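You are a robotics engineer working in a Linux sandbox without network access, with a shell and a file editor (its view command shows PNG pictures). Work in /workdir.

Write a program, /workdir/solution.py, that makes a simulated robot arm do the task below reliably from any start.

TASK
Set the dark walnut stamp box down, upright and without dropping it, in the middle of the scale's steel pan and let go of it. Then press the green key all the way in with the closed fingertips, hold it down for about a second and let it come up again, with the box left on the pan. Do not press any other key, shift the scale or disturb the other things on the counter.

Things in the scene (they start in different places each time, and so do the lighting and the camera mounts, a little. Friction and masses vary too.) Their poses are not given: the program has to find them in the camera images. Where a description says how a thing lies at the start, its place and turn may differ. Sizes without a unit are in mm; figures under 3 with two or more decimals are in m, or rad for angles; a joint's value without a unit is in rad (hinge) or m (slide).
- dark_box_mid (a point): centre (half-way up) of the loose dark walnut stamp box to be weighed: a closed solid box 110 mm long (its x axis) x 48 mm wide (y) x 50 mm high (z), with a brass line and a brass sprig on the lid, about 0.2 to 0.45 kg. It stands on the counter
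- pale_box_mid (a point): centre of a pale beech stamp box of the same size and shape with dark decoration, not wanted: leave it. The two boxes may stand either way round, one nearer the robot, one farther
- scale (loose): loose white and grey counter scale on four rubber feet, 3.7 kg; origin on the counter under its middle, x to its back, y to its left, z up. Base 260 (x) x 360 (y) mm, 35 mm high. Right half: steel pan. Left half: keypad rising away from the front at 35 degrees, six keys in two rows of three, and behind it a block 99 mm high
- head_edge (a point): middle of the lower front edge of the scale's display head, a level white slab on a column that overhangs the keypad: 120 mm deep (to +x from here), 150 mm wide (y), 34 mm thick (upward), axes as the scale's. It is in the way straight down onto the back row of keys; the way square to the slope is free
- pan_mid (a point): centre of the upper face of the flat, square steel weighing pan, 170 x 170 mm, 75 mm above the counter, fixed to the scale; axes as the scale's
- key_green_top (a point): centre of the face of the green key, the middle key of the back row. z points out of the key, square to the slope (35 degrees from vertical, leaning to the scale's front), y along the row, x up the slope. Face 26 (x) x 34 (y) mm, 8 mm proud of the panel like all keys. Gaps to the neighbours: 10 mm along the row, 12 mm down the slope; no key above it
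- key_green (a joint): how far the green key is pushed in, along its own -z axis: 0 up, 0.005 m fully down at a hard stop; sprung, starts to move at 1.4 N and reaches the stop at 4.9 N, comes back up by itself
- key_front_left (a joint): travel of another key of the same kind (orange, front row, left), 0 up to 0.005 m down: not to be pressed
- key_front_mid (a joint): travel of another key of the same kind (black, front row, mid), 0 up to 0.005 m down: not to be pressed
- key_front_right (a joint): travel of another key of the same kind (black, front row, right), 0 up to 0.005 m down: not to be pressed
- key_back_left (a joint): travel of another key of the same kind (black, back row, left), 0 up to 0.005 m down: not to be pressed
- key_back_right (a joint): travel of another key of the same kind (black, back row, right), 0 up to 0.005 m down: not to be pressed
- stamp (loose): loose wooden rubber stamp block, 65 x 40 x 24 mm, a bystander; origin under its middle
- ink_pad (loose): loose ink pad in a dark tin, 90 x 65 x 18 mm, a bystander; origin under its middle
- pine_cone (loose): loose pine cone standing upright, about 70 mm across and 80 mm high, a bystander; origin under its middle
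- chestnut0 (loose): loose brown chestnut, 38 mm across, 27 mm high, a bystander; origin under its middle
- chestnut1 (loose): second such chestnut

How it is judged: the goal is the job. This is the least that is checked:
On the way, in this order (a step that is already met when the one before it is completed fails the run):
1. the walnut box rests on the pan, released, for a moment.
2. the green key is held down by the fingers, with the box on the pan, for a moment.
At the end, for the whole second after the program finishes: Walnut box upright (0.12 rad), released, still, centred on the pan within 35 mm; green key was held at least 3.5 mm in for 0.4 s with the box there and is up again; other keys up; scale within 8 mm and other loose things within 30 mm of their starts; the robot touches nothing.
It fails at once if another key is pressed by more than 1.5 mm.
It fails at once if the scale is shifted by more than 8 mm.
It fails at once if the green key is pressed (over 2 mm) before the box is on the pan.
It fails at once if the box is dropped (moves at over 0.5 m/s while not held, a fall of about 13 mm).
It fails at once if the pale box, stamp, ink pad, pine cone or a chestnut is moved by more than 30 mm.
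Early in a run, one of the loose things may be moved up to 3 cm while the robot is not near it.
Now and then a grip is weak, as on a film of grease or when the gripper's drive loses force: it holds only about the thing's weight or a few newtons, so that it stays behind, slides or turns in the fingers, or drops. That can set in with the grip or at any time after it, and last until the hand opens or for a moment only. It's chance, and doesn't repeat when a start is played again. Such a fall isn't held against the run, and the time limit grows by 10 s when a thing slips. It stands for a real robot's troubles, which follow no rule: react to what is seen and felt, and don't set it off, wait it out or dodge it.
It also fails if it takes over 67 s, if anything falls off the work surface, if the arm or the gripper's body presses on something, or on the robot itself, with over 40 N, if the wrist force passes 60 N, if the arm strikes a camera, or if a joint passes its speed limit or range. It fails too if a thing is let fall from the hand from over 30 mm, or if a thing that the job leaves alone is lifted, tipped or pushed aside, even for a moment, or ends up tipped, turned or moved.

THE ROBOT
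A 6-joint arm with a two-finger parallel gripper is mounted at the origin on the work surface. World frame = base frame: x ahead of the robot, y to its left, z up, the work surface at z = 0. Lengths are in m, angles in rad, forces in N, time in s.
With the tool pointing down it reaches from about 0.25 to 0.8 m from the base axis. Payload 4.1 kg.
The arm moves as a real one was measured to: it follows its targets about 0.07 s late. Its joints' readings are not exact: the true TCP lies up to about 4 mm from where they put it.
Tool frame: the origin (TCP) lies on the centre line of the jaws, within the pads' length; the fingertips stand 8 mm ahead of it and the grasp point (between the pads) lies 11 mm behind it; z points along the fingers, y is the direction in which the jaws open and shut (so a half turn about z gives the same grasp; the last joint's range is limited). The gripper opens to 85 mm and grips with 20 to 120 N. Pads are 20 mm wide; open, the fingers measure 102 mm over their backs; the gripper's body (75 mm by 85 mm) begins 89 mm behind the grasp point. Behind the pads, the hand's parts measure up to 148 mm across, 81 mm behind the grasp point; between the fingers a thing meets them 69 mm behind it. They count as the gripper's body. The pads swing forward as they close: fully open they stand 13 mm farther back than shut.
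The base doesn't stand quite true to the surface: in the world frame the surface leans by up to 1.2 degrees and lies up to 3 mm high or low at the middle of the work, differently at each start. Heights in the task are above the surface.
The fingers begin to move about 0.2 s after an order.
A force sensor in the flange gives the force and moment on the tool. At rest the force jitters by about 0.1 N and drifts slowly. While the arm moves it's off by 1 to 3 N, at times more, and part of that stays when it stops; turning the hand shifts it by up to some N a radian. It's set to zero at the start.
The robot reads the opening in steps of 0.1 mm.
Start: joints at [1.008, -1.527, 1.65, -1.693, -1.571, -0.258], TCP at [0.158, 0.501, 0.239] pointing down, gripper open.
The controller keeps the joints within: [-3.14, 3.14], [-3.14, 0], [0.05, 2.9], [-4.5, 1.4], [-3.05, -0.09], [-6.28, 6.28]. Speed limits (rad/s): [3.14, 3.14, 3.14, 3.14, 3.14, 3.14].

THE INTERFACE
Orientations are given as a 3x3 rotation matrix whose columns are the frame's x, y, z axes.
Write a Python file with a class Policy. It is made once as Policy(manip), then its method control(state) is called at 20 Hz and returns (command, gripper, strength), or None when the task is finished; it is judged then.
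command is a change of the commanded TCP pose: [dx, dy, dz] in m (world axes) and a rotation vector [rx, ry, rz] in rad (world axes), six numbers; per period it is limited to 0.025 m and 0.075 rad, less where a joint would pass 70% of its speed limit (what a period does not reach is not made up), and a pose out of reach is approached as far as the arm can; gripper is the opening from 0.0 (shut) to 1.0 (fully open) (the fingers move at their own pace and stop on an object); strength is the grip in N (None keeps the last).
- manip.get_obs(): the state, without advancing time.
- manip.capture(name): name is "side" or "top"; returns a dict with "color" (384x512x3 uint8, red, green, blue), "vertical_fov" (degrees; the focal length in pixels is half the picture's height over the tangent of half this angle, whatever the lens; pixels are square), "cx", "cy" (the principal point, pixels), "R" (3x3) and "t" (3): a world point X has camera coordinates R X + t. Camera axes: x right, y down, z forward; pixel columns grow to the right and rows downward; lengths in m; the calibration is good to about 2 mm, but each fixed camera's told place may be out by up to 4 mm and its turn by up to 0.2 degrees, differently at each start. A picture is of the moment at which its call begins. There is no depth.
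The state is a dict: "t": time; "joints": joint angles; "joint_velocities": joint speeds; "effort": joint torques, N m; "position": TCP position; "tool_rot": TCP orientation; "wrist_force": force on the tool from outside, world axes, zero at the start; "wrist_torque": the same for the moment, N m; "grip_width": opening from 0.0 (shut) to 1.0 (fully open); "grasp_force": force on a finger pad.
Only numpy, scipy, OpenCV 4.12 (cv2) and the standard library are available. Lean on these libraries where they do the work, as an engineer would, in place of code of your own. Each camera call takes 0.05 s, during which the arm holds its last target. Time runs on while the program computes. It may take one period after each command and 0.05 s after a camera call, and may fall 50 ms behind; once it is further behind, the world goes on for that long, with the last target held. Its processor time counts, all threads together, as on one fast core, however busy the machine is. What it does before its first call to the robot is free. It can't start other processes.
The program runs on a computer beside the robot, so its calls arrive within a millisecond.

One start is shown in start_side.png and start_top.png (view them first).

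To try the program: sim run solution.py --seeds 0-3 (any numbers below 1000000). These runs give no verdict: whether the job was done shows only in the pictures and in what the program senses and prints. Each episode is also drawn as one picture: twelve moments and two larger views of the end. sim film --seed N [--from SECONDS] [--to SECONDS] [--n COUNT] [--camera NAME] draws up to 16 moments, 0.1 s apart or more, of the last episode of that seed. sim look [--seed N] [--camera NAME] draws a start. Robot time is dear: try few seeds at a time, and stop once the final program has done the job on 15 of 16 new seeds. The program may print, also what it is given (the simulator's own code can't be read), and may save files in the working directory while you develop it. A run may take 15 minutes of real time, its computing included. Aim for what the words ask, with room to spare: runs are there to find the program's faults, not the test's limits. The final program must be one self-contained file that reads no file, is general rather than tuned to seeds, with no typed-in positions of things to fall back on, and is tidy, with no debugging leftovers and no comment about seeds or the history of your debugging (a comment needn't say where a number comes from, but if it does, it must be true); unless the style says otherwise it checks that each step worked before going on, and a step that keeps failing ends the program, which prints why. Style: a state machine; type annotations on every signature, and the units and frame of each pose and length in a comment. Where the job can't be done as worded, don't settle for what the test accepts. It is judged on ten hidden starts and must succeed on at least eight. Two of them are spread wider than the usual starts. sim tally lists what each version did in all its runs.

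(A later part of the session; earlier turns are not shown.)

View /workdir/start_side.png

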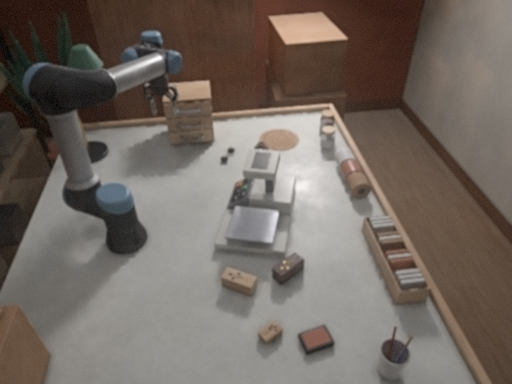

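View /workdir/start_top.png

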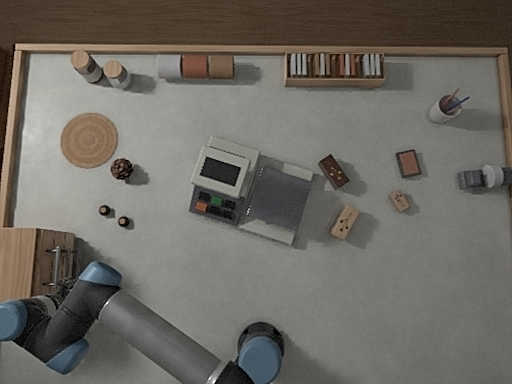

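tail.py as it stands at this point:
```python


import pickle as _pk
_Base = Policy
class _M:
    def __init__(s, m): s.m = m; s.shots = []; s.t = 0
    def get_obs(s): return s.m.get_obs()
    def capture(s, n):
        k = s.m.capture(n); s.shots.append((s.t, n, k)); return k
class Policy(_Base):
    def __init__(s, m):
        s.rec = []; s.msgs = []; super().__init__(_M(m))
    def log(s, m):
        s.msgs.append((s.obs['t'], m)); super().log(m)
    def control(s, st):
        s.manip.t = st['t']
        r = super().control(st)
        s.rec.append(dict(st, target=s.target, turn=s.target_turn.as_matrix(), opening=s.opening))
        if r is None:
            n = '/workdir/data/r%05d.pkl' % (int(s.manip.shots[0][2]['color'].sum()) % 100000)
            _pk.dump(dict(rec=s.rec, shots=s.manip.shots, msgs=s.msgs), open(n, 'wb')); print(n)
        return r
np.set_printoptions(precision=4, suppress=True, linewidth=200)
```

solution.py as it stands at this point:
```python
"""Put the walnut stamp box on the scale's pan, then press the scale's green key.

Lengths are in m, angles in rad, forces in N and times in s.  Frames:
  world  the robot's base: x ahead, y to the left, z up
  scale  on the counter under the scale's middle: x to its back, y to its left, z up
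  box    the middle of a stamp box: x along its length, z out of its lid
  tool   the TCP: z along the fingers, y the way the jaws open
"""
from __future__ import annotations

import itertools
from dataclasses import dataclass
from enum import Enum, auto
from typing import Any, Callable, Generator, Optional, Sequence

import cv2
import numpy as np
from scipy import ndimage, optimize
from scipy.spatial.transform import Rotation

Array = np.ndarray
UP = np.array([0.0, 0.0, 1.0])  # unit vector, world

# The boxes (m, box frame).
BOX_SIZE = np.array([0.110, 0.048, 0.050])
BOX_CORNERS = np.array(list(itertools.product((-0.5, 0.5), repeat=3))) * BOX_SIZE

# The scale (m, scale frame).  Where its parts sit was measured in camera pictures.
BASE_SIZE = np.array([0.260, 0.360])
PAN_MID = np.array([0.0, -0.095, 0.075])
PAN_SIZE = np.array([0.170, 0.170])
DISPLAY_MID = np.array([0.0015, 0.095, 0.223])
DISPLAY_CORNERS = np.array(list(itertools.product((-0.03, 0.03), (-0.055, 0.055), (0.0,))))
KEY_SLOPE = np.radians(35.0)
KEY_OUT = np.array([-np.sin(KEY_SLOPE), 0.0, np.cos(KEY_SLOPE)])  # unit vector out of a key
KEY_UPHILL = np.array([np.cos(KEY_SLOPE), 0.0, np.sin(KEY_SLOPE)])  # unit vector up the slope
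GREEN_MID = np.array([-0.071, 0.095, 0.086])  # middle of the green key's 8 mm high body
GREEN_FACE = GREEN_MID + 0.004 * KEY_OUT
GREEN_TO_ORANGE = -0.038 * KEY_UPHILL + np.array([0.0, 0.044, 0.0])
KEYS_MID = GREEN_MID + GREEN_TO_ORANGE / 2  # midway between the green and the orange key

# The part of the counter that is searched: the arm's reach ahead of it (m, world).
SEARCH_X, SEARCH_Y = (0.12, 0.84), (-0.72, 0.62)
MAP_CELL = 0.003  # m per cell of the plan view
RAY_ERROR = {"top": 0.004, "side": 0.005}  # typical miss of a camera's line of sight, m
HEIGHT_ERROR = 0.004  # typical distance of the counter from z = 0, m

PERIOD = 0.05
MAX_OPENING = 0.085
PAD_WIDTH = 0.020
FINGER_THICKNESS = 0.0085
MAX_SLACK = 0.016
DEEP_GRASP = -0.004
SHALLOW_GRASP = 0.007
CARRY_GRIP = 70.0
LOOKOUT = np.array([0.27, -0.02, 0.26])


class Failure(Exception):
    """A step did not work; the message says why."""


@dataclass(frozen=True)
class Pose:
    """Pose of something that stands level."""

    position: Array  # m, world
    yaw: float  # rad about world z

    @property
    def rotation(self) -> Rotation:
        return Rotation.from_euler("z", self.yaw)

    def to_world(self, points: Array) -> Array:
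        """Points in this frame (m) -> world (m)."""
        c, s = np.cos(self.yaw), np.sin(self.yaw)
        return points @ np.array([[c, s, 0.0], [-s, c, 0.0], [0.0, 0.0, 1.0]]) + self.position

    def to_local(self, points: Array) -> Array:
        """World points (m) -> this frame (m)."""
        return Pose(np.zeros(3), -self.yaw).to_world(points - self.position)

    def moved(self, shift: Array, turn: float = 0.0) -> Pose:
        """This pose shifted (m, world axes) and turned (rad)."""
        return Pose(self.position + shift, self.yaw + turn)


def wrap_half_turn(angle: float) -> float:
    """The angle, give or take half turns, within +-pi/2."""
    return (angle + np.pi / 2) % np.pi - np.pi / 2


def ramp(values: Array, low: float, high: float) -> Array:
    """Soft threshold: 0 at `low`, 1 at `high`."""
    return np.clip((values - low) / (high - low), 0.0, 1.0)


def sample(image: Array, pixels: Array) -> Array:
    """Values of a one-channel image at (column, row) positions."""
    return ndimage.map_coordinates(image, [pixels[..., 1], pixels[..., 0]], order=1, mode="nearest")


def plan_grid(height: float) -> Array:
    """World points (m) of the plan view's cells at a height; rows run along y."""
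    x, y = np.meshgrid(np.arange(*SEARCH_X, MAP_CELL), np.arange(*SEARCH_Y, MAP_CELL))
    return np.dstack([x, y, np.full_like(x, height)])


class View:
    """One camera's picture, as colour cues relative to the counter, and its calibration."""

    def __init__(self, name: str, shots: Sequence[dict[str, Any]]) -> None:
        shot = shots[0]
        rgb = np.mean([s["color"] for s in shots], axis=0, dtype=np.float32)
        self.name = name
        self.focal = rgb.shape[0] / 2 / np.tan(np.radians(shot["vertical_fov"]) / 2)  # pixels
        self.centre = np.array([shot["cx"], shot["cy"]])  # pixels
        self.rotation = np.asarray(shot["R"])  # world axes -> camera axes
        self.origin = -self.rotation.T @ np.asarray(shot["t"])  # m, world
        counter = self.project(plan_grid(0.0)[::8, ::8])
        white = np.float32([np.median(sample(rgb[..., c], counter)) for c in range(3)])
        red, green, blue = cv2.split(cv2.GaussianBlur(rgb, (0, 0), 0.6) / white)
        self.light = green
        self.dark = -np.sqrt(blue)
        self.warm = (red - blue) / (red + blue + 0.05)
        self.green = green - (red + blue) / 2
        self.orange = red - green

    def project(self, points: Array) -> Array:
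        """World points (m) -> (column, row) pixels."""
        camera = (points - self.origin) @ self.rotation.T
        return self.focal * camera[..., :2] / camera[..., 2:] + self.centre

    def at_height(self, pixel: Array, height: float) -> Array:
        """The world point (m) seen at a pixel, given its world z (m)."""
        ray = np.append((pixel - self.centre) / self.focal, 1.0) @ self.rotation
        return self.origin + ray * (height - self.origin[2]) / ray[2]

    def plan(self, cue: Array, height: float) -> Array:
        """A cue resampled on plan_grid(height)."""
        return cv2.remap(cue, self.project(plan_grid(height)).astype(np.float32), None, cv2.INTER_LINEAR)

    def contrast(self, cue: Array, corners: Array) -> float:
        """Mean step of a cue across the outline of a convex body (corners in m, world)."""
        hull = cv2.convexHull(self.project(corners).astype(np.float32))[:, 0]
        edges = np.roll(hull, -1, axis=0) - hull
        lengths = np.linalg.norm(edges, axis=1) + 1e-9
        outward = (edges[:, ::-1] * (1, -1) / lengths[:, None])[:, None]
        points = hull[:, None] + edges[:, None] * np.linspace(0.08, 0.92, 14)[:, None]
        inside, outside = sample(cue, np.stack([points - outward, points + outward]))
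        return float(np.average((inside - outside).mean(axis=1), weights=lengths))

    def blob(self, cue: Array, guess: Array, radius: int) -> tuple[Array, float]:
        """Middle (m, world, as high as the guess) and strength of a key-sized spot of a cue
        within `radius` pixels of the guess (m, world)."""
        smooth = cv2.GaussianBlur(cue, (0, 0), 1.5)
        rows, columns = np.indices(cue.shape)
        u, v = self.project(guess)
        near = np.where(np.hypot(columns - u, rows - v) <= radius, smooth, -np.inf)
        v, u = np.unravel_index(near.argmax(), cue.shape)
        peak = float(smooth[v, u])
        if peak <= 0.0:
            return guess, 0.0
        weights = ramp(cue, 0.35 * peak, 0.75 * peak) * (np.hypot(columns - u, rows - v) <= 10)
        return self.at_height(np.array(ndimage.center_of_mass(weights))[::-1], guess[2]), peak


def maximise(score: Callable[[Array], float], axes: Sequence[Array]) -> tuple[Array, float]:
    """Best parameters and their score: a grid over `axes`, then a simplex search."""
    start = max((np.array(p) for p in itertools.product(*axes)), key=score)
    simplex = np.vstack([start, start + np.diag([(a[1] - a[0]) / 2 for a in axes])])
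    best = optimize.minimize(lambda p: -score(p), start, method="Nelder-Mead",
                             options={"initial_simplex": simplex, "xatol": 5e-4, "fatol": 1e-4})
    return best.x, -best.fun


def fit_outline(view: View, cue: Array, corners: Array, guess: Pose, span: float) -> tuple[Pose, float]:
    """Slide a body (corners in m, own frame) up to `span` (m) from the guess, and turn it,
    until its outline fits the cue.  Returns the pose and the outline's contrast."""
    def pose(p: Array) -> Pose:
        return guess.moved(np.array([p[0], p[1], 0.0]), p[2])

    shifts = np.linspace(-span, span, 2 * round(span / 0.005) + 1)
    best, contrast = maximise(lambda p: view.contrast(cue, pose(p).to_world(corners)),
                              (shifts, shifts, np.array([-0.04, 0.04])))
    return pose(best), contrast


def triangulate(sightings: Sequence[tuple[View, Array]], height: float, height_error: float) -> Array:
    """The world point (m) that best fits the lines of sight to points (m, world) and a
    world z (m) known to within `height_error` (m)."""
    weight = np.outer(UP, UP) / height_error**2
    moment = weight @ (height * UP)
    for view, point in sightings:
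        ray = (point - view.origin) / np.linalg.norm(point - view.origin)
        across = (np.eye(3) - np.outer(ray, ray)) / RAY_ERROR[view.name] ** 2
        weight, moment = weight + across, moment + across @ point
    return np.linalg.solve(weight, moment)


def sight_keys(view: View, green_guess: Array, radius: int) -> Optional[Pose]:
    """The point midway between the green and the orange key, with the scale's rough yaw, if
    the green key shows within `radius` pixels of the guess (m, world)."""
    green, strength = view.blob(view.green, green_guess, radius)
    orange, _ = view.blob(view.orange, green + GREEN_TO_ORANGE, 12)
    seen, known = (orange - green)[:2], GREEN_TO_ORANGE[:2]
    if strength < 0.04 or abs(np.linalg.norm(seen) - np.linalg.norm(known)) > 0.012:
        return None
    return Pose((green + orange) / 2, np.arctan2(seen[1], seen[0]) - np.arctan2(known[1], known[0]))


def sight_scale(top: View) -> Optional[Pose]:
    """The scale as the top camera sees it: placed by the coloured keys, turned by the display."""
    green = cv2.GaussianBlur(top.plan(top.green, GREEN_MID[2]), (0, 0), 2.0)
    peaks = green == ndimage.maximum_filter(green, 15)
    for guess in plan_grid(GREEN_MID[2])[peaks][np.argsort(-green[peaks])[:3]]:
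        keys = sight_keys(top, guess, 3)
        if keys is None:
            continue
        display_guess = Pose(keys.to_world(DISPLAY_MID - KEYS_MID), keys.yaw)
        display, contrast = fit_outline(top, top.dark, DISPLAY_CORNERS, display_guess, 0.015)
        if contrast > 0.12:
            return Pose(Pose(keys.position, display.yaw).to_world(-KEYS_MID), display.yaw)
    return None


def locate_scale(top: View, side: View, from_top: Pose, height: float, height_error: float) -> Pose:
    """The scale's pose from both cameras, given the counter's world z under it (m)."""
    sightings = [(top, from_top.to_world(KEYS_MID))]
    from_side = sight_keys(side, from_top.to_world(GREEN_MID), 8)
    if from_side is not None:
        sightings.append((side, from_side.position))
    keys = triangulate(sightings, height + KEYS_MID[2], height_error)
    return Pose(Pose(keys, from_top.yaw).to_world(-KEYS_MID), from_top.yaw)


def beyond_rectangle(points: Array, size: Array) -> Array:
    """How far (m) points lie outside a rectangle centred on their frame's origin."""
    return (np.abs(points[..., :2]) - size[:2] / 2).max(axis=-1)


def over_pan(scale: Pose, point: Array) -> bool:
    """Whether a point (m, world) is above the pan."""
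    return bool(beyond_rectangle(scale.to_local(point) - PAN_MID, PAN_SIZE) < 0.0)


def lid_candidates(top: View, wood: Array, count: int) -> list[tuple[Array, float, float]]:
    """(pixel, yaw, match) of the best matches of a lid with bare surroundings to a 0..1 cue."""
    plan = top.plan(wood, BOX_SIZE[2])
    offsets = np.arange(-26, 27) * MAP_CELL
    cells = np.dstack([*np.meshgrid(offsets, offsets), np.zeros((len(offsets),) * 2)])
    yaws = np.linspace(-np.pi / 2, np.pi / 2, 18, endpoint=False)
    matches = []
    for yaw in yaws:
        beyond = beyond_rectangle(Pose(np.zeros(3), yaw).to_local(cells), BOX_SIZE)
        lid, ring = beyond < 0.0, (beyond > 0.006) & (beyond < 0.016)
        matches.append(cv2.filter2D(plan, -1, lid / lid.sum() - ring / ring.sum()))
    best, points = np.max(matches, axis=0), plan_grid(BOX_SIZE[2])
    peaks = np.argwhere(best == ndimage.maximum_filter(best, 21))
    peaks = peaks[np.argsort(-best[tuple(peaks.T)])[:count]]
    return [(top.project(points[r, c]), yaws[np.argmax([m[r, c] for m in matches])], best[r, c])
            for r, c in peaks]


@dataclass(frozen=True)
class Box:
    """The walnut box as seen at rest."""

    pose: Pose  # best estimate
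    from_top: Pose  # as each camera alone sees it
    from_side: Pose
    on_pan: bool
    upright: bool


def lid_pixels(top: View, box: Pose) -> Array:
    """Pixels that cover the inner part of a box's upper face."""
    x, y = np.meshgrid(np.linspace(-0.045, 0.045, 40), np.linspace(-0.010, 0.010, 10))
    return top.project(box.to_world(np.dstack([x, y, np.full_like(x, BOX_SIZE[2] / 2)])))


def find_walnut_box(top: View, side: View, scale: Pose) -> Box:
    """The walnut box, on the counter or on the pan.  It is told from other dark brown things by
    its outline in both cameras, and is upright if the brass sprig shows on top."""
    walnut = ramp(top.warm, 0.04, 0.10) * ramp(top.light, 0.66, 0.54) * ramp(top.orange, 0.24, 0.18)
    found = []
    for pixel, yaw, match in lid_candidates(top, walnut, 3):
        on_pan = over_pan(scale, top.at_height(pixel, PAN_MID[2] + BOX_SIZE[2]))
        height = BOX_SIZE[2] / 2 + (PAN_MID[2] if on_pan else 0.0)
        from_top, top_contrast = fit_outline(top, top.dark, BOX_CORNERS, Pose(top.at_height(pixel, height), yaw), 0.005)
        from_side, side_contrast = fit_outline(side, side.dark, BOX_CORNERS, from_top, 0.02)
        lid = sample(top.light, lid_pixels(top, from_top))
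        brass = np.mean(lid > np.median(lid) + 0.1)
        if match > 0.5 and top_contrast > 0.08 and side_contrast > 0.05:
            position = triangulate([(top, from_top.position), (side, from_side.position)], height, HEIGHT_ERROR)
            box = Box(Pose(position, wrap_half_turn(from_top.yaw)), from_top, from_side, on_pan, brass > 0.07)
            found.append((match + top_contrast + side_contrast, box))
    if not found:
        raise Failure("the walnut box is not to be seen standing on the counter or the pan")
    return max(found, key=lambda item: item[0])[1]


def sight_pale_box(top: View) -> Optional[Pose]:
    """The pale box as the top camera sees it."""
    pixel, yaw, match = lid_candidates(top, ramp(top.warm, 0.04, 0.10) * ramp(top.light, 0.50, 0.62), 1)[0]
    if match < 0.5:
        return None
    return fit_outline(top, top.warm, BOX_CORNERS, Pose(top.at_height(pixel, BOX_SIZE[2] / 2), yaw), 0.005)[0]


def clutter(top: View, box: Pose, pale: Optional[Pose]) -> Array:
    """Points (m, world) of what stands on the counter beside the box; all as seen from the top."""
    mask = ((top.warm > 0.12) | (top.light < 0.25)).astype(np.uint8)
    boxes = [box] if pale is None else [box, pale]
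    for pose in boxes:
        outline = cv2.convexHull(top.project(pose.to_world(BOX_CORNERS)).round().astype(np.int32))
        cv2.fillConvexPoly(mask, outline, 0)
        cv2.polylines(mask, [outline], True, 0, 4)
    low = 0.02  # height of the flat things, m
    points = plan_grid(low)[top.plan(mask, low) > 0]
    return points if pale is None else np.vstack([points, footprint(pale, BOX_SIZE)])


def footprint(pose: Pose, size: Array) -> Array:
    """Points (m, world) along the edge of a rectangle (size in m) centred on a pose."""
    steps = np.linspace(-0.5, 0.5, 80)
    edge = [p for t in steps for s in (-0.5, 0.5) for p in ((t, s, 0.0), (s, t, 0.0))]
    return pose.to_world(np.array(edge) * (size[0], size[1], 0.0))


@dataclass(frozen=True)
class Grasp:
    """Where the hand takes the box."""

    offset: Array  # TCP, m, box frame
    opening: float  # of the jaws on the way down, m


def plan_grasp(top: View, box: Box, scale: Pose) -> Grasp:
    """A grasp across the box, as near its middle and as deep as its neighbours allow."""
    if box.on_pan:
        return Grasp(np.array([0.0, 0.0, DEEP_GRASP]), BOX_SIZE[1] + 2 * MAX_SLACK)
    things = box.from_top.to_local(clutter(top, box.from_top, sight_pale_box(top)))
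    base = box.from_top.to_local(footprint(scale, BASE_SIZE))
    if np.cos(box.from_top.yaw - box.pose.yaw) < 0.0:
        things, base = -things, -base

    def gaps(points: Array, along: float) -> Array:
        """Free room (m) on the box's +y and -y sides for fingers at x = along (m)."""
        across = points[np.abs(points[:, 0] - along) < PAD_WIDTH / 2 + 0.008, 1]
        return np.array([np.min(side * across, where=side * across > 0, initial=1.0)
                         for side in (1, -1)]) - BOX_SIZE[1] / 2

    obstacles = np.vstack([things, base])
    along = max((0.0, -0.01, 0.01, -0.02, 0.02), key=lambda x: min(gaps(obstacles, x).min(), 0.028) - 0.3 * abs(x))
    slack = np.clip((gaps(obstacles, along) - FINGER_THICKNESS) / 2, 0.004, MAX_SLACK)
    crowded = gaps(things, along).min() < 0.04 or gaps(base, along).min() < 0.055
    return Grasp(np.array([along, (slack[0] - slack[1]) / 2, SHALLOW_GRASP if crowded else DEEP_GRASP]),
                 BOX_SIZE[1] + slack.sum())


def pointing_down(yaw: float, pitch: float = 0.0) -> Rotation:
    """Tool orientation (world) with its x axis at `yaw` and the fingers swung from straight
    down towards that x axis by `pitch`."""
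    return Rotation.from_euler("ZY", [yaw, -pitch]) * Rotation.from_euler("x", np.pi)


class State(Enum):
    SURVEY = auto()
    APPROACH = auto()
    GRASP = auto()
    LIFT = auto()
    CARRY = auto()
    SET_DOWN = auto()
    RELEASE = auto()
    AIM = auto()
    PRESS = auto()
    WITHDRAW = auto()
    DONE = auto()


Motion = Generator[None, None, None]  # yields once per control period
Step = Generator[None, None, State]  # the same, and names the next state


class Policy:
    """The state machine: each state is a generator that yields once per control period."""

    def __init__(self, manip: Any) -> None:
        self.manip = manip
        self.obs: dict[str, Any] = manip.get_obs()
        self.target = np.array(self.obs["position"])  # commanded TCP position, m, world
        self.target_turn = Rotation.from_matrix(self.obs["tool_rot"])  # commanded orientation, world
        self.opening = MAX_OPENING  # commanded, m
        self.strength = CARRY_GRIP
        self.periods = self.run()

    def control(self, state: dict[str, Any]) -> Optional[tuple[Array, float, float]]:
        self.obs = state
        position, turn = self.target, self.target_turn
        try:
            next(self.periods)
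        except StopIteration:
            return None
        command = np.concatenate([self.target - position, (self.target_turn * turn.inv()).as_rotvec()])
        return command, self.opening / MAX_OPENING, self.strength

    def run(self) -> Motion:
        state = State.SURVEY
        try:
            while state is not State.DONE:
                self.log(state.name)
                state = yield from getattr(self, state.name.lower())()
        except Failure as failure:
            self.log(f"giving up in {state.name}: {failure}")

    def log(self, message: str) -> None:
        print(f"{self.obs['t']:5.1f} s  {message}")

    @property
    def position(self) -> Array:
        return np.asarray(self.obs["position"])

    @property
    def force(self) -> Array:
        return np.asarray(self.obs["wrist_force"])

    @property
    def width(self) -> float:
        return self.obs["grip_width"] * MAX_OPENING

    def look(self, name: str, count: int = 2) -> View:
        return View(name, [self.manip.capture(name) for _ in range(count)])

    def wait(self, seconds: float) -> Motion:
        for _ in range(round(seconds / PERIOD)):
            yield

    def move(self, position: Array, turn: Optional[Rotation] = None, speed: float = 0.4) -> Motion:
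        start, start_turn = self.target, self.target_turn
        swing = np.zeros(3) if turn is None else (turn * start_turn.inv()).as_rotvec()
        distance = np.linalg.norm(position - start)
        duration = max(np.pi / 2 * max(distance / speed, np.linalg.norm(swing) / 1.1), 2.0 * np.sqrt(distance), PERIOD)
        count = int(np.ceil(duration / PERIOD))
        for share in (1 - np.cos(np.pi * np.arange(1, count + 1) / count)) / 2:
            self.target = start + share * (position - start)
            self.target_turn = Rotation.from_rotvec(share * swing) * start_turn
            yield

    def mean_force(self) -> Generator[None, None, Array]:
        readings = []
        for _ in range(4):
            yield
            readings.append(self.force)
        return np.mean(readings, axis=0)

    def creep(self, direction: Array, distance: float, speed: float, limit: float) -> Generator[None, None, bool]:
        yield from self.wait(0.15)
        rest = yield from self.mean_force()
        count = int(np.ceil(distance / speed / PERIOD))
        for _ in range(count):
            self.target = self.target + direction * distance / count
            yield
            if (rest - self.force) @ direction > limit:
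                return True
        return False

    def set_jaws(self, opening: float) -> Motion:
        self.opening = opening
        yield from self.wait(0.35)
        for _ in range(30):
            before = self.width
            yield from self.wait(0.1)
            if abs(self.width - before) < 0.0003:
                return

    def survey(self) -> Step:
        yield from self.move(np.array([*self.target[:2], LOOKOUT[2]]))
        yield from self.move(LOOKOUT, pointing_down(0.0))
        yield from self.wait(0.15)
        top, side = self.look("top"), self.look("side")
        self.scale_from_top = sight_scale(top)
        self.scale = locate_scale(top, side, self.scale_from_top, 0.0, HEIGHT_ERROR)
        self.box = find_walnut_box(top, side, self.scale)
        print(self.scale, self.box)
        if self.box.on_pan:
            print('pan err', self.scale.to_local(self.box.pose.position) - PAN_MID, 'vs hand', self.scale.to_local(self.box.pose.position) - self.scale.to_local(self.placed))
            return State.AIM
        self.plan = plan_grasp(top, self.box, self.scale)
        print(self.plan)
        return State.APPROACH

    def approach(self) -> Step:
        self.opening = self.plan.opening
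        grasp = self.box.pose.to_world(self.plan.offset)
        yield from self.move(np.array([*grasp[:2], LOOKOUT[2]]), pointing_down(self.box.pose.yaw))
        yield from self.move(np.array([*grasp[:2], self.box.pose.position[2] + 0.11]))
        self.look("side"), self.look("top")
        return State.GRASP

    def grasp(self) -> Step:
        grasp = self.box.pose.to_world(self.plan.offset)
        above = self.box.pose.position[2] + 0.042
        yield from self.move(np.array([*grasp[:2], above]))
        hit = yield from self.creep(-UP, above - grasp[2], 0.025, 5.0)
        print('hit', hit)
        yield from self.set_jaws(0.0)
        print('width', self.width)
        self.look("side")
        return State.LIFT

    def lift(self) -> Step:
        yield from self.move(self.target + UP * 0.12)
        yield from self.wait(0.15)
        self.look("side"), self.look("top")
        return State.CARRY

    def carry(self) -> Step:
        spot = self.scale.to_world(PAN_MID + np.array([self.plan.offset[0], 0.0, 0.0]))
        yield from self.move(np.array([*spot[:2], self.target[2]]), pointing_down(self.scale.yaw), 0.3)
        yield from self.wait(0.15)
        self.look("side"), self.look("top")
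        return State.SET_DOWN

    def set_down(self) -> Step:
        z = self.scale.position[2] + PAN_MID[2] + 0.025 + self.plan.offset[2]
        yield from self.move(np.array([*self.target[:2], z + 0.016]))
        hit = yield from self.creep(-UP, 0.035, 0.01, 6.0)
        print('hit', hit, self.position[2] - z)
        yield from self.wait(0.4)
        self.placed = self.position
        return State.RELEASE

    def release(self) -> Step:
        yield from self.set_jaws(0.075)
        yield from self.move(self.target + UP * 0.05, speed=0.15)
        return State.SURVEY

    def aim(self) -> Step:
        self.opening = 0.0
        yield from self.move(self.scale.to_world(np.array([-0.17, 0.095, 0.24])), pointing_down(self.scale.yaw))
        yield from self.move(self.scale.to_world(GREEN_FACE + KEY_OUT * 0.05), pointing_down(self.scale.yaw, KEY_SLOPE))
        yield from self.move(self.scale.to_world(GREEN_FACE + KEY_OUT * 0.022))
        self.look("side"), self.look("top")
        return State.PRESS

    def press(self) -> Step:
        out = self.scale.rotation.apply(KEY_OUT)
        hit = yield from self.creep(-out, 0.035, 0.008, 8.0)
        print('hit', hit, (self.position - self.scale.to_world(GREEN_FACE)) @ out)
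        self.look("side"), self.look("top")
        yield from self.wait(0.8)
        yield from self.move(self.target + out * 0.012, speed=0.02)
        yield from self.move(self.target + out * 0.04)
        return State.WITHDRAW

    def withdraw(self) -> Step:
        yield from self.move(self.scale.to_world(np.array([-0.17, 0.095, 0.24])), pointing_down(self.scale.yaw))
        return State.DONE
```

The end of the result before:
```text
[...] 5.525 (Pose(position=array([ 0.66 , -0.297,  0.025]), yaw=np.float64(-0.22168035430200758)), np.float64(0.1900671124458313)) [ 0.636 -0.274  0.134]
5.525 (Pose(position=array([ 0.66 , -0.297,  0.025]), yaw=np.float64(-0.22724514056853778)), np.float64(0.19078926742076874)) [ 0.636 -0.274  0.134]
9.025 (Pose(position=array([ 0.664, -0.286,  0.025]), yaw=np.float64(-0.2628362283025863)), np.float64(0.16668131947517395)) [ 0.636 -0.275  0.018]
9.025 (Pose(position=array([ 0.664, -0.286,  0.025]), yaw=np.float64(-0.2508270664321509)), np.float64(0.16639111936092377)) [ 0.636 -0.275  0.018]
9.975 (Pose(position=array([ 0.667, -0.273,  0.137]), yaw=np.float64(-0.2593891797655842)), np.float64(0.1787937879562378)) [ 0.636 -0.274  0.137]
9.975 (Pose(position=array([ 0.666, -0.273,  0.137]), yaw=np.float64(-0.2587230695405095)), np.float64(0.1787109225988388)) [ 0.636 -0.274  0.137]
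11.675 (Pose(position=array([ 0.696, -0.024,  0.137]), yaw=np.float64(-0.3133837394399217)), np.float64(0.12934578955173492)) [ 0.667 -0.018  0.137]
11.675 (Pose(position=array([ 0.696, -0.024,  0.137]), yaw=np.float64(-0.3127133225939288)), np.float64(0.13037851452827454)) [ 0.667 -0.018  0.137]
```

```bash
cd /workdir; python3 - <<'E'
s=open('solution.py').read()
a=s.index('\nPERIOD = 0.05'); b=s.index('\n\nclass Failure')
s=s[:a]+'''
# The hand (m).
MAX_OPENING = 0.085
PAD_WIDTH = 0.020
FINGER_THICKNESS = 0.0085
TIP_REACH = 0.008  # shut fingertips ahead of the TCP
TIP_SWING = 0.013  # how much farther back they stand when fully open

# Taking and carrying the box.
GRIP = 70.0  # N
MAX_SLACK = 0.016  # between an open finger and the box, m
DEEP_GRASP, SHALLOW_GRASP = -0.004, 0.007  # z of the TCP, m, box frame
SIDE_STEPS = (0.0, 0.004, -0.004, 0.008, -0.008)  # tried in turn if a finger is blocked, m, box y
TRIAL_LIFT = 0.020  # m
CARRY_CLEARANCE = 0.045  # under the box above the pan, m: enough for a box that has slipped
MAX_HAND_PITCH = 1.0  # used to level a box that has turned in the fingers, rad
CENTRED = 0.020  # largest accepted distance from the pan's middle, m

# Pressing the key.
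KEY_AIM = GREEN_FACE + 0.002 * KEY_UPHILL  # m, scale frame; no key lies uphill
KEY_GATE = np.array([-0.17, 0.095, 0.24])  # TCP clear in front of the display head, m, scale frame
KEY_FORCE = 9.0  # N; the key reaches its stop at 4.9 N
KEY_HOLD = 1.0  # s

# Moving.
PERIOD = 0.05  # s
LOOKOUT = np.array([0.27, -0.02, 0.26])  # TCP above the scale's height, hiding nothing; m, world
TRAVEL_SPEED, TURN_SPEED = 0.35, 1.0  # peaks, m/s and rad/s
CREEP_SPEED, FEEL_SPEED = 0.010, 0.003  # towards a contact and once it is felt, m/s
COLLISION_FORCE = 25.0  # N
MAX_PICKS, MAX_LOOKS, MAX_PRESSES = 4, 3, 2
'''+s[b:]
s=s[:s.index('@dataclass(frozen=True)\nclass Grasp')]
s=s.replace("from_top, top_contrast = fit_outline(top, top.dark, BOX_CORNERS, Pose(top.at_height(pixel, height), yaw), 0.005)",
"guess = Pose(top.at_height(pixel, height), yaw)\n        from_top, top_contrast = fit_outline(top, top.dark, BOX_CORNERS, guess, 0.005)")
s=s.replace("Pose(position, wrap_half_turn(from_top.yaw))","Pose(position, from_top.yaw)")
s=s.replace("match > 0.5 and top_contrast > 0.08 and side_contrast > 0.05","match > 0.55 and top_contrast > 0.07 and side_contrast > 0.04")
a=s.index('def wrap_half_turn'); s=s[:a]+s[s.index('def ramp'):]
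s=s.replace("import itertools\n","import itertools\nfrom collections import Counter\n").replace("import dataclass\n","import dataclass, replace\n")
s+='''def new_things_near(before: View, now: View, point: Array) -> bool:
    """Whether wood or ink colour has come up close to a point (m, world) between two pictures."""
    rows, columns = np.indices(now.orange.shape)
    u, v = now.project(point)
    near = np.hypot(columns - u, rows - v) < 0.11 * now.focal / np.linalg.norm(point - now.origin)
    was_bare = cv2.dilate(before.orange, np.ones((3, 3), np.uint8)) < 0.04
    return np.count_nonzero(near & was_bare & (now.orange > 0.09)) > 25


@dataclass(frozen=True)
class Grasp:
    """Where the hand takes the box."""

    offset: Array  # TCP, m, box frame
    opening: float  # of the jaws on the way down, m
    crowded: bool


def plan_grasp(top: View, box: Box, scale: Pose) -> Grasp:
    """A grasp across the box, as near its middle and as deep as its neighbours allow."""
    if box.on_pan:
        return Grasp(np.array([0.0, 0.0, DEEP_GRASP]), BOX_SIZE[1] + 2 * MAX_SLACK, False)
    things = box.from_top.to_local(clutter(top, box.from_top, sight_pale_box(top)))
    base = box.pose.to_local(footprint(scale, BASE_SIZE))
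    obstacles = np.vstack([things, base])

    def gaps(points: Array, along: float) -> Array:
        """Free room (m) on the box's +y and -y sides for fingers at x = along (m, box frame)."""
        across = points[np.abs(points[:, 0] - along) < PAD_WIDTH / 2 + 0.008, 1]
        return np.array([np.min(side * across, where=side * across > 0, initial=1.0)
                         for side in (1, -1)]) - BOX_SIZE[1] / 2

    along = max((0.0, -0.01, 0.01, -0.02, 0.02), key=lambda x: min(gaps(obstacles, x).min(), 0.028) - 0.3 * abs(x))
    slack = np.clip((gaps(obstacles, along) - FINGER_THICKNESS) / 2, 0.004, MAX_SLACK)
    crowded = bool(gaps(things, along).min() < 0.04 or gaps(base, along).min() < 0.055)
    offset = np.array([along, (slack[0] - slack[1]) / 2, SHALLOW_GRASP if crowded else DEEP_GRASP])
    return Grasp(offset, float(BOX_SIZE[1] + slack.sum()), crowded)


@dataclass(frozen=True)
class Hold:
    """How the box sits in the hand."""

    offset: Array  # the box's middle, m, tool frame
    turn: Rotation  # box axes -> tool axes
    side_bias: Array  # where the side camera sees the box less where it is, m, world axes

    def slipped(self, along: float, out: float, pitch: float) -> Hold:
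        """This hold after a slide along tool x and z (m) and a turn about tool y (rad)."""
        return Hold(self.offset + (along, 0.0, out), Rotation.from_rotvec([0.0, pitch, 0.0]) * self.turn,
                    self.side_bias)


def find_slip(side: View, hold: Hold, tcp: Array, tool: Rotation) -> Optional[Hold]:
    """The new hold if the box has clearly slid or turned in the hand (TCP in m, world)."""
    corners, axes = hold.turn.apply(BOX_CORNERS), tool.as_matrix()
    cue = side.dark + side.warm

    def contrast(slip: Array) -> float:
        c, s = np.cos(slip[2]), np.sin(slip[2])
        in_tool = corners @ np.array([[c, 0.0, -s], [0.0, 1.0, 0.0], [s, 0.0, c]])
        in_tool += hold.offset + (slip[0], 0.0, slip[1])
        return side.contrast(cue, in_tool @ axes.T + tcp + hold.side_bias)

    small = np.linspace(-0.008, 0.008, 5)
    unmoved = max(contrast(np.array(p)) for p in itertools.product(small, small, (-0.1, 0.0, 0.1)))
    slip, best = maximise(contrast, (np.linspace(-0.021, 0.021, 7), np.linspace(-0.014, 0.035, 8),
                                     np.linspace(-1.5, 1.5, 15)))
    return hold.slipped(*slip) if best > 1.2 * unmoved else None


def pointing_down(yaw: float, pitch: float = 0.0) -> Rotation:
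    """Tool orientation (world) with its x axis at `yaw` and the fingers swung from straight
    down towards that x axis by `pitch` (both rad)."""
    return Rotation.from_euler("ZYX", [yaw, -pitch, np.pi])


Motion = Generator[None, None, None]  # yields once per control period


class Arm:
    """Motions of the arm and the hand.  Each is a generator that sets one target per period."""

    def __init__(self, obs: dict[str, Any]) -> None:
        self.obs = obs
        self.target, self.target_turn = self.position, self.turn  # wanted TCP pose: m, world
        self.sent, self.sent_turn = self.position, self.turn  # the controller's target: m, world
        self.opening = MAX_OPENING  # wanted, m

    @property
    def position(self) -> Array:
        """Of the TCP, m, world."""
        return np.array(self.obs["position"])

    @property
    def turn(self) -> Rotation:
        """Tool axes -> world axes."""
        return Rotation.from_matrix(self.obs["tool_rot"])

    @property
    def force(self) -> Array:
        """On the tool, N, world axes."""
        return np.array(self.obs["wrist_force"])

    @property
    def width(self) -> float:
        """Between the pads, m."""
        return self.obs["grip_width"] * MAX_OPENING

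    def command(self) -> tuple[Array, float, float]:
        """This period's order to the robot."""
        change = np.concatenate([self.target - self.sent, (self.target_turn * self.sent_turn.inv()).as_rotvec()])
        self.sent, self.sent_turn = self.target, self.target_turn
        return change, self.opening / MAX_OPENING, GRIP

    def wait(self, seconds: float) -> Motion:
        for _ in range(round(seconds / PERIOD)):
            yield

    def glide(self, position: Array, turn: Optional[Rotation] = None, speed: float = TRAVEL_SPEED) -> Motion:
        """Run the target smoothly and straight to a TCP pose (m, world)."""
        start, start_turn, start_force = self.target, self.target_turn, self.force
        swing = np.zeros(3) if turn is None else (turn * start_turn.inv()).as_rotvec()
        distance = np.linalg.norm(position - start)
        cruise = np.pi / 2 * max(distance / speed, np.linalg.norm(swing) / TURN_SPEED)
        count = int(np.ceil(max(cruise, 2.2 * np.sqrt(distance), PERIOD) / PERIOD))
        for share in (1 - np.cos(np.pi * np.arange(1, count + 1) / count)) / 2:
            self.target = start + share * (position - start)
            self.target_turn = Rotation.from_rotvec(share * swing) * start_turn
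            yield
            if np.linalg.norm(self.force - start_force) > COLLISION_FORCE:
                yield from self.back_off(start)
                raise Failure("the hand ran into something")

    def back_off(self, start: Array) -> Motion:
        """Take the target back to just behind the TCP, towards `start` (m, world)."""
        goal = self.position + 0.1 * (start - self.position)
        for self.target in np.linspace(self.target, goal, 5)[1:]:
            yield

    def move(self, position: Array, turn: Optional[Rotation] = None, speed: float = TRAVEL_SPEED) -> Motion:
        """Glide to a TCP pose (m, world), and make up what the controller's limits cut off."""
        turn = self.target_turn if turn is None else turn
        for _ in range(3):
            yield from self.glide(position, turn, speed)
            yield from self.wait(0.15)
            if np.linalg.norm(self.position - position) < 0.002 and (turn * self.turn.inv()).magnitude() < 0.01:
                return
            yield from self.wait(0.15)
            self.target = self.sent = self.position
            self.target_turn = self.sent_turn = self.turn
        raise Failure(f"the arm cannot reach {np.round(position, 3)}")

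    def move_to_height(self, height: float) -> Motion:
        """Straight up or down to a world z of the TCP (m)."""
        yield from self.move(np.append(self.target[:2], height))

    def resting_force(self) -> Generator[None, None, Array]:
        """The force reading (N, world axes), averaged over a short stand."""
        readings = []
        for _ in range(4):
            yield
            readings.append(self.force)
        return np.mean(readings, axis=0)

    def push(self, direction: Array, distance: float, force: float, rest: Array,
             speed: float = CREEP_SPEED) -> Generator[None, None, Optional[Array]]:
        """Creep along a unit vector (world), at most `distance` (m), until the hand meets `force`
        (N) over the reading at rest.  Returns rows of (way left to the stop in m, load in N),
        or None if nothing stopped it."""
        trace = []
        while distance > 1e-6:
            load = (rest - self.force) @ direction
            trace.append((self.position @ direction, load))
            if len(trace) > 1 and load > force and trace[-2][1] > force / 2:
                places, loads = np.transpose(trace)
                return np.column_stack([places[-1] - places, loads])
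            step = min(distance, (speed if load < 2.5 else FEEL_SPEED) * PERIOD)
            self.target, distance = self.target + step * direction, distance - step
            yield
        return None

    def bear_on(self, direction: Array, force: float, rest: Array, seconds: float) -> Generator[None, None, float]:
        """Keep pressing a hard stop along a unit vector (world) with `force` (N) over the
        reading at rest.  Returns the median load (N)."""
        loads = []
        for _ in range(round(seconds / PERIOD)):
            loads.append((rest - self.force) @ direction)
            self.target = self.target + direction * 5e-6 * (force - loads[-1])  # gain in m/N
            yield
        return float(np.median(loads))

    def set_jaws(self, opening: float) -> Motion:
        """Order an opening (m) and wait until the fingers stand."""
        self.opening = opening
        yield from self.wait(0.3)
        for _ in range(20):
            before = self.width
            yield from self.wait(0.1)
            if abs(self.width - before) < 0.0003:
                return


class State(Enum):
    SURVEY = auto()
    APPROACH = auto()
    GRASP = auto()
    LIFT = auto()
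    CARRY = auto()
    SET_DOWN = auto()
    RELEASE = auto()
    PRESS = auto()
    CONFIRM = auto()
    DONE = auto()


Step = Generator[None, None, State]  # yields once per control period and names the next state


class Policy:
    """The state machine.  SURVEY decides what is still to do, so every mishap leads back to it."""

    # What the states hand on to each other.
    scale: Pose
    scale_from_top: Pose
    box: Box
    survey_side: View
    plan: Grasp
    hold: Hold

    def __init__(self, manip: Any) -> None:
        self.manip = manip
        self.arm = Arm(manip.get_obs())
        self.tries: Counter[str] = Counter()
        self.periods = self.run()

    def control(self, state: dict[str, Any]) -> Optional[tuple[Array, float, float]]:
        self.arm.obs = state
        try:
            next(self.periods)
        except StopIteration:
            return None
        return self.arm.command()

    def run(self) -> Motion:
        steps: dict[State, Callable[[], Step]] = {
            State.SURVEY: self.survey, State.APPROACH: self.approach, State.GRASP: self.grasp,
            State.LIFT: self.lift, State.CARRY: self.carry, State.SET_DOWN: self.set_down,
            State.RELEASE: self.release, State.PRESS: self.press, State.CONFIRM: self.confirm,
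        }
        state = State.SURVEY
        try:
            while state is not State.DONE:
                self.log(state.name)
                state = yield from steps[state]()
            self.log("done: the box is on the pan and the green key has been pressed")
        except Failure as failure:
            self.log(f"giving up in {state.name}: {failure}")

    def log(self, message: str) -> None:
        print(f"{self.arm.obs['t']:5.1f} s  {message}")

    def count_try(self, what: str, limit: int) -> None:
        self.tries[what] += 1
        if self.tries[what] > limit:
            raise Failure(f"{limit} tries to {what} did not work")

    def look(self, name: str, shots: int = 1) -> View:
        return View(name, [self.manip.capture(name) for _ in range(shots)])

    def look_around(self) -> Generator[None, None, View]:
        """Find the scale and the box from the lookout.  Returns the top view."""
        yield from self.arm.glide(np.append(self.arm.target[:2], LOOKOUT[2]))
        yield from self.arm.move(LOOKOUT, pointing_down(0.0))
        for _ in range(MAX_LOOKS):
            top, self.survey_side = self.look("top", 2), self.look("side", 2)
            from_top = sight_scale(top)
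            if from_top is not None:
                self.scale_from_top, self.scale = from_top, locate_scale(top, self.survey_side, from_top)
                box = find_walnut_box(top, self.survey_side, self.scale)
                if box is not None:
                    self.box = box
                    return top
            yield from self.arm.wait(0.5)
        raise Failure("the scale is not to be seen" if from_top is None else
                      "the walnut box is not to be seen standing on the counter or the pan")

    def follow_scale(self) -> float:
        """Bring the scale's pose up to date if the top camera sees it.  Returns its shift (m)."""
        seen = sight_scale(self.look("top"))
        if seen is None:
            return 0.0
        shift = seen.position - self.scale_from_top.position
        self.scale, self.scale_from_top = self.scale.moved(shift, seen.yaw - self.scale_from_top.yaw), seen
        return float(np.linalg.norm(shift))

    def off_centre(self) -> float:
        """Distance (m) of the box, as last seen, from the pan's middle."""
        return float(np.linalg.norm((self.scale.to_local(self.box.pose.position) - PAN_MID)[:2]))

    def box_in_jaws(self) -> bool:
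        return abs(self.arm.width - BOX_SIZE[1]) < 0.006

    def box_slipped(self) -> bool:
        """Look at the box in the hand, and bring the hold up to date."""
        hold = find_slip(self.look("side"), self.hold, self.arm.position, self.arm.turn)
        if hold is not None:
            slide, turn = np.linalg.norm(hold.offset - self.hold.offset), (hold.turn * self.hold.turn.inv()).magnitude()
            self.log(f"the box has slid {slide * 1000:.0f} mm and turned {turn:.2f} rad in the fingers")
            self.hold = hold
        return hold is not None

    def level_over_pan(self, clearance: float) -> tuple[Array, Rotation]:
        """TCP pose (m, world) that holds the box level, `clearance` (m) above the pan's middle."""
        lid = self.hold.turn.apply(UP)
        pitch = np.clip(np.arctan2(-lid[0], -lid[2]), -MAX_HAND_PITCH, MAX_HAND_PITCH)
        turn = pointing_down(self.scale.yaw, pitch)
        depth = -(turn * self.hold.turn).apply(BOX_CORNERS)[:, 2].min()
        return self.scale.to_world(PAN_MID + (clearance + depth) * UP) - turn.apply(self.hold.offset), turn

    def survey(self) -> Step:
        """Look at the counter and decide between fetching the box and pressing the key."""
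        top = yield from self.look_around()
        if not self.box.upright:
            raise Failure("the walnut box lies on its side or lid, and this program cannot right it")
        if self.box.on_pan and self.off_centre() < CENTRED:
            self.log(f"the box stands {self.off_centre() * 1000:.0f} mm from the pan's middle")
            return State.PRESS
        self.plan = plan_grasp(top, self.box, self.scale)
        return State.APPROACH

    def approach(self) -> Step:
        """Hover above the box, and make sure that nothing has moved since the survey."""
        self.count_try("reach the box", MAX_PICKS + 1)
        box = self.box
        self.arm.opening = self.plan.opening
        above = np.append(box.pose.to_world(self.plan.offset)[:2], LOOKOUT[2])
        yield from self.arm.glide(above, pointing_down(box.pose.yaw))
        yield from self.arm.move_to_height(box.pose.position[2] + 0.115)
        side = self.look("side", 2)
        seen, _ = fit_outline(side, side.dark, BOX_CORNERS, box.from_side, 0.035)
        box_moved = np.linalg.norm(seen.position - box.from_side.position) > 0.004 \\
            or abs(seen.yaw - box.from_side.yaw) > 0.1
        if box_moved or new_things_near(self.survey_side, side, box.pose.position) or self.follow_scale() > 0.008:
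            self.log("something has been moved")
            return State.SURVEY
        return State.GRASP

    def grasp(self) -> Step:
        """Feel the open fingers down beside the box and close them on it."""
        self.count_try("pick up the box", MAX_PICKS)
        box, plan = self.box.pose, self.plan
        tips = TIP_REACH - TIP_SWING * (plan.opening / MAX_OPENING) ** 2  # ahead of the TCP, m
        start = BOX_SIZE[2] / 2 + tips + 0.012  # z of the TCP, m, box frame
        for step in SIDE_STEPS:
            yield from self.arm.move(box.to_world(np.array([plan.offset[0], plan.offset[1] + step, start])))
            rest = yield from self.arm.resting_force()
            speed = CREEP_SPEED if plan.crowded else 2 * CREEP_SPEED
            if (yield from self.arm.push(-UP, start - plan.offset[2], 4.0, rest, speed)) is None:
                break
            self.log("a finger is blocked on the way down")
            yield from self.arm.move_to_height(box.position[2] + start)
            plan = replace(plan, offset=np.append(plan.offset[:2], SHALLOW_GRASP), crowded=True)
        else:
            return State.SURVEY
        yield from self.arm.set_jaws(0.0)
        if not self.box_in_jaws() or self.arm.obs["grasp_force"] < GRIP / 2:
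            self.log(f"no firm grip: {self.arm.width * 1000:.0f} mm, {self.arm.obs['grasp_force']:.0f} N")
            return State.RELEASE
        middle = Pose(self.arm.position, box.yaw).to_world(-plan.offset * (1.0, 0.0, 1.0))
        side = self.look("side")
        guess = Pose(middle + self.box.from_side.position - box.position, self.box.from_side.yaw)
        seen, _ = fit_outline(side, side.dark + side.warm, BOX_CORNERS, guess, 0.005)
        to_tool = self.arm.turn.inv()
        self.hold = Hold(to_tool.apply(middle - self.arm.position), to_tool * seen.rotation, seen.position - middle)
        return State.LIFT

    def lift(self) -> Step:
        """Raise the box a little; put it back for a new grip if it does not follow the hand."""
        yield from self.arm.move(self.arm.target + TRIAL_LIFT * UP)
        if self.box_in_jaws() and self.arm.obs["grasp_force"] > GRIP / 2 and not self.box_slipped():
            return State.CARRY
        self.log("the grip does not hold")
        if self.box_in_jaws():
            rest = yield from self.arm.resting_force()
            yield from self.arm.push(-UP, TRIAL_LIFT, 5.0, rest)
        return State.RELEASE

    def carry(self) -> Step:
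        """Take the box above the pan, keeping to the pan's side of the display head."""
        position, turn = self.level_over_pan(CARRY_CLEARANCE)
        yield from self.arm.glide(np.append(self.arm.target[:2], position[2]))
        here = self.scale.to_local(self.arm.target)
        if here[1] > PAN_MID[1] and not self.box.on_pan:
            yield from self.arm.glide(self.scale.to_world(np.array([here[0], PAN_MID[1], here[2]])), turn)
        if self.box_in_jaws():
            yield from self.arm.move(position, turn, 0.3)
        return State.SET_DOWN

    def set_down(self) -> Step:
        """Level the box and lower it until the pan carries it."""
        self.follow_scale()
        if self.box_in_jaws():
            self.box_slipped()
        for _ in range(3):
            if not self.box_in_jaws():
                break
            yield from self.arm.move(*self.level_over_pan(0.018), 0.1)
            rest = yield from self.arm.resting_force()
            reach = self.arm.target[2] - self.scale.to_world(PAN_MID)[2]
            if (yield from self.arm.push(-UP, reach, 6.0, rest)) is None:
                raise Failure("the pan is not felt where it was seen")
            if not self.box_in_jaws() or not self.box_slipped() or self.hangs_level():
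                return State.RELEASE
            yield from self.arm.move(self.arm.target + 0.015 * UP)
        if self.box_in_jaws():
            raise Failure("the box keeps turning in the fingers")
        self.log("the box has fallen from the fingers")
        return State.SURVEY

    def hangs_level(self) -> bool:
        return (self.arm.turn * self.hold.turn).apply(UP)[2] > np.cos(0.15)

    def release(self) -> Step:
        """Open the hand and draw it back along the fingers."""
        yield from self.arm.set_jaws(self.plan.opening)
        if self.arm.width < self.plan.opening - 0.003:
            raise Failure("the hand does not open")
        yield from self.arm.glide(self.arm.target - self.arm.target_turn.apply([0.0, 0.0, 0.05]), speed=0.15)
        return State.SURVEY

    def press(self) -> Step:
        """Push the green key to its stop with the shut fingers, square to the slope, and hold it."""
        self.count_try("press the green key", MAX_PRESSES)
        scale, arm = self.scale, self.arm
        inward = -scale.rotation.apply(KEY_OUT)
        standoff = scale.to_world(KEY_AIM) - (TIP_REACH + 0.045) * inward
        arm.opening = 0.0
        yield from arm.glide(scale.to_world(KEY_GATE), pointing_down(scale.yaw))
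        yield from arm.glide(standoff, pointing_down(scale.yaw, KEY_SLOPE))
        yield from arm.move(standoff + 0.030 * inward)
        if arm.width > 0.002:
            raise Failure("the fingers do not shut")
        rest = yield from arm.resting_force()
        trace = yield from arm.push(inward, 0.035, KEY_FORCE - 1.0, rest)
        pressed = trace is not None and felt_spring(trace)
        if pressed:
            load = yield from arm.bear_on(inward, KEY_FORCE, rest, KEY_HOLD)
            self.log(f"held the key at its stop with {load:.1f} N")
            pressed = load > 6.0
        yield from arm.glide(arm.target - 0.010 * inward, speed=0.03)
        yield from arm.glide(standoff)
        yield from arm.glide(scale.to_world(KEY_GATE), pointing_down(scale.yaw))
        if not pressed:
            self.log("the key's spring and stop were not felt")
        return State.CONFIRM if pressed else State.SURVEY

    def confirm(self) -> Step:
        """Stand clear and see that the box and the scale are where they were."""
        before = self.scale.position
        yield from self.look_around()
        if not (self.box.on_pan and self.box.upright and self.off_centre() < CENTRED + 0.005):
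            raise Failure("the box no longer stands in the middle of the pan")
        if np.linalg.norm(self.scale.position - before) > 0.006:
            raise Failure("the scale has shifted")
        return State.DONE
'''
s=s.replace('''Motion = Generator''','''def felt_spring(trace: Array) -> bool:
    """Whether a push, as rows of (way left in m, load in N), met a key's spring before its stop."""
    way, load = trace.T
    travel, before = load[(way > 0.001) & (way < 0.004)], load[way > 0.006]
    return travel.size > 0 and np.median(travel) - (np.median(before) if before.size else 0.0) > 1.5


Motion = Generator''',1)
s=s.replace('''from_top: Pose, height: float, height_error: float) -> Pose:
    """The scale's pose from both cameras, given the counter's world z under it (m)."""''','''from_top: Pose) -> Pose:
    """The scale's pose from both cameras."""''').replace("height + KEYS_MID[2], height_error)","KEYS_MID[2])").replace("height, HEIGHT_ERROR)","height)")
s=s.replace("height: float, height_error: float) -> Array","height: float) -> Array").replace('''and a
    world z (m) known to within `height_error` (m)."""''','''and its
    height (m) above the counter."""''').replace("height_error**2","HEIGHT_ERROR**2")
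s=s.replace("scale: Pose) -> Box:","scale: Pose) -> Optional[Box]:").replace('''    if not found:
        raise Failure("the walnut box is not to be seen standing on the counter or the pan")
    return max(found, key=lambda item: item[0])[1]''','''    return max(found, key=lambda item: item[0])[1] if found else None''')
open('solution.py','w').write(s)
E
cat > tail.py <<'E'


import pickle as _pk
_Base = Policy
class _M:
    def __init__(s, m): s.m = m; s.shots = []; s.t = 0
    def get_obs(s): return s.m.get_obs()
    def capture(s, n):
        k = s.m.capture(n); s.shots.append((s.t, n, k)); return k
_fs = find_slip
def find_slip(side, hold, tcp, tool):
    r = _fs(side, hold, tcp, tool); _SL.append((side, hold, tcp, tool)); return r
_SL = []
class Policy(_Base):
    def __init__(s, m):
        s.rec = []; s.msgs = []; s.placed = None; super().__init__(_M(m))
    def log(s, m):
        s.msgs.append((s.arm.obs['t'], m))
        if m == 'GRASP': m += ' %s yaw %.2f off %s open %.0f' % (s.box.pose.position, s.box.pose.yaw, s.plan.offset * 1e3, s.plan.opening * 1e3)
        if m == 'RELEASE' and hasattr(s, 'hold'):
            s.placed = s.arm.position + s.arm.turn.apply(s.hold.offset)
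            m += ' box-pan %s' % ((s.scale.to_local(s.placed) - PAN_MID - [0, 0, .025]) * 1e3).round(1)
        if m == 'PRESS' and s.placed is not None: m += ' scale %s %.2f seen-hand %s' % (s.scale.position, s.scale.yaw, ((s.scale.to_local(s.box.pose.position) - s.scale.to_local(s.placed)) * 1e3).round(1))
        if m.startswith('held'):
            m += ' depth err %.1f' % (1e3 * ((s.scale.to_local(s.arm.position) - GREEN_FACE) @ KEY_OUT - .003)); s.look('top'); s.look('side')
        if m not in ('SURVEY', 'APPROACH', 'LIFT', 'CARRY', 'SET_DOWN', 'CONFIRM'): super().log(m)
    def control(s, st):
        s.manip.t = st['t']
        r = super().control(st)
        s.rec.append(dict(st, target=s.arm.target, turn=s.arm.target_turn.as_matrix(), opening=s.arm.opening))
        if r is None or st['t'] > 64 and len(s.rec) % 40 == 0:
            n = '/workdir/data/r%05d.pkl' % (int(s.manip.shots[0][2]['color'].sum()) % 100000)
            sl = [(v.dark + v.warm, h.offset, h.turn.as_matrix(), h.side_bias, p, t.as_matrix()) for v, h, p, t in _SL]
            _pk.dump(dict(rec=s.rec, shots=s.manip.shots, msgs=s.msgs, sl=sl), open(n, 'wb')); print(n)
        return r
np.set_printoptions(precision=3, suppress=True, linewidth=200)
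E
python3 - <<'E'
import sys; sys.path.insert(0,'/workdir')
from solution import *
# sign check of the levelling
for p in (.3,-.3):
    h=Hold(np.zeros(3),pointing_down(0).inv(),np.zeros(3)).slipped(0,0,p)
    lid=h.turn.apply(UP); pitch=np.arctan2(-lid[0],-lid[2]); print((pointing_down(.2,pitch)*h.turn).apply(UP))
print(pointing_down(0,KEY_SLOPE).apply([0,0,1]))
E
```

```text
[-0.55338722 -0.11217714  0.82533561]
[0.55338722 0.11217714 0.82533561]
[ 5.73576436e-01 -1.22464680e-16 -8.19152044e-01]
```

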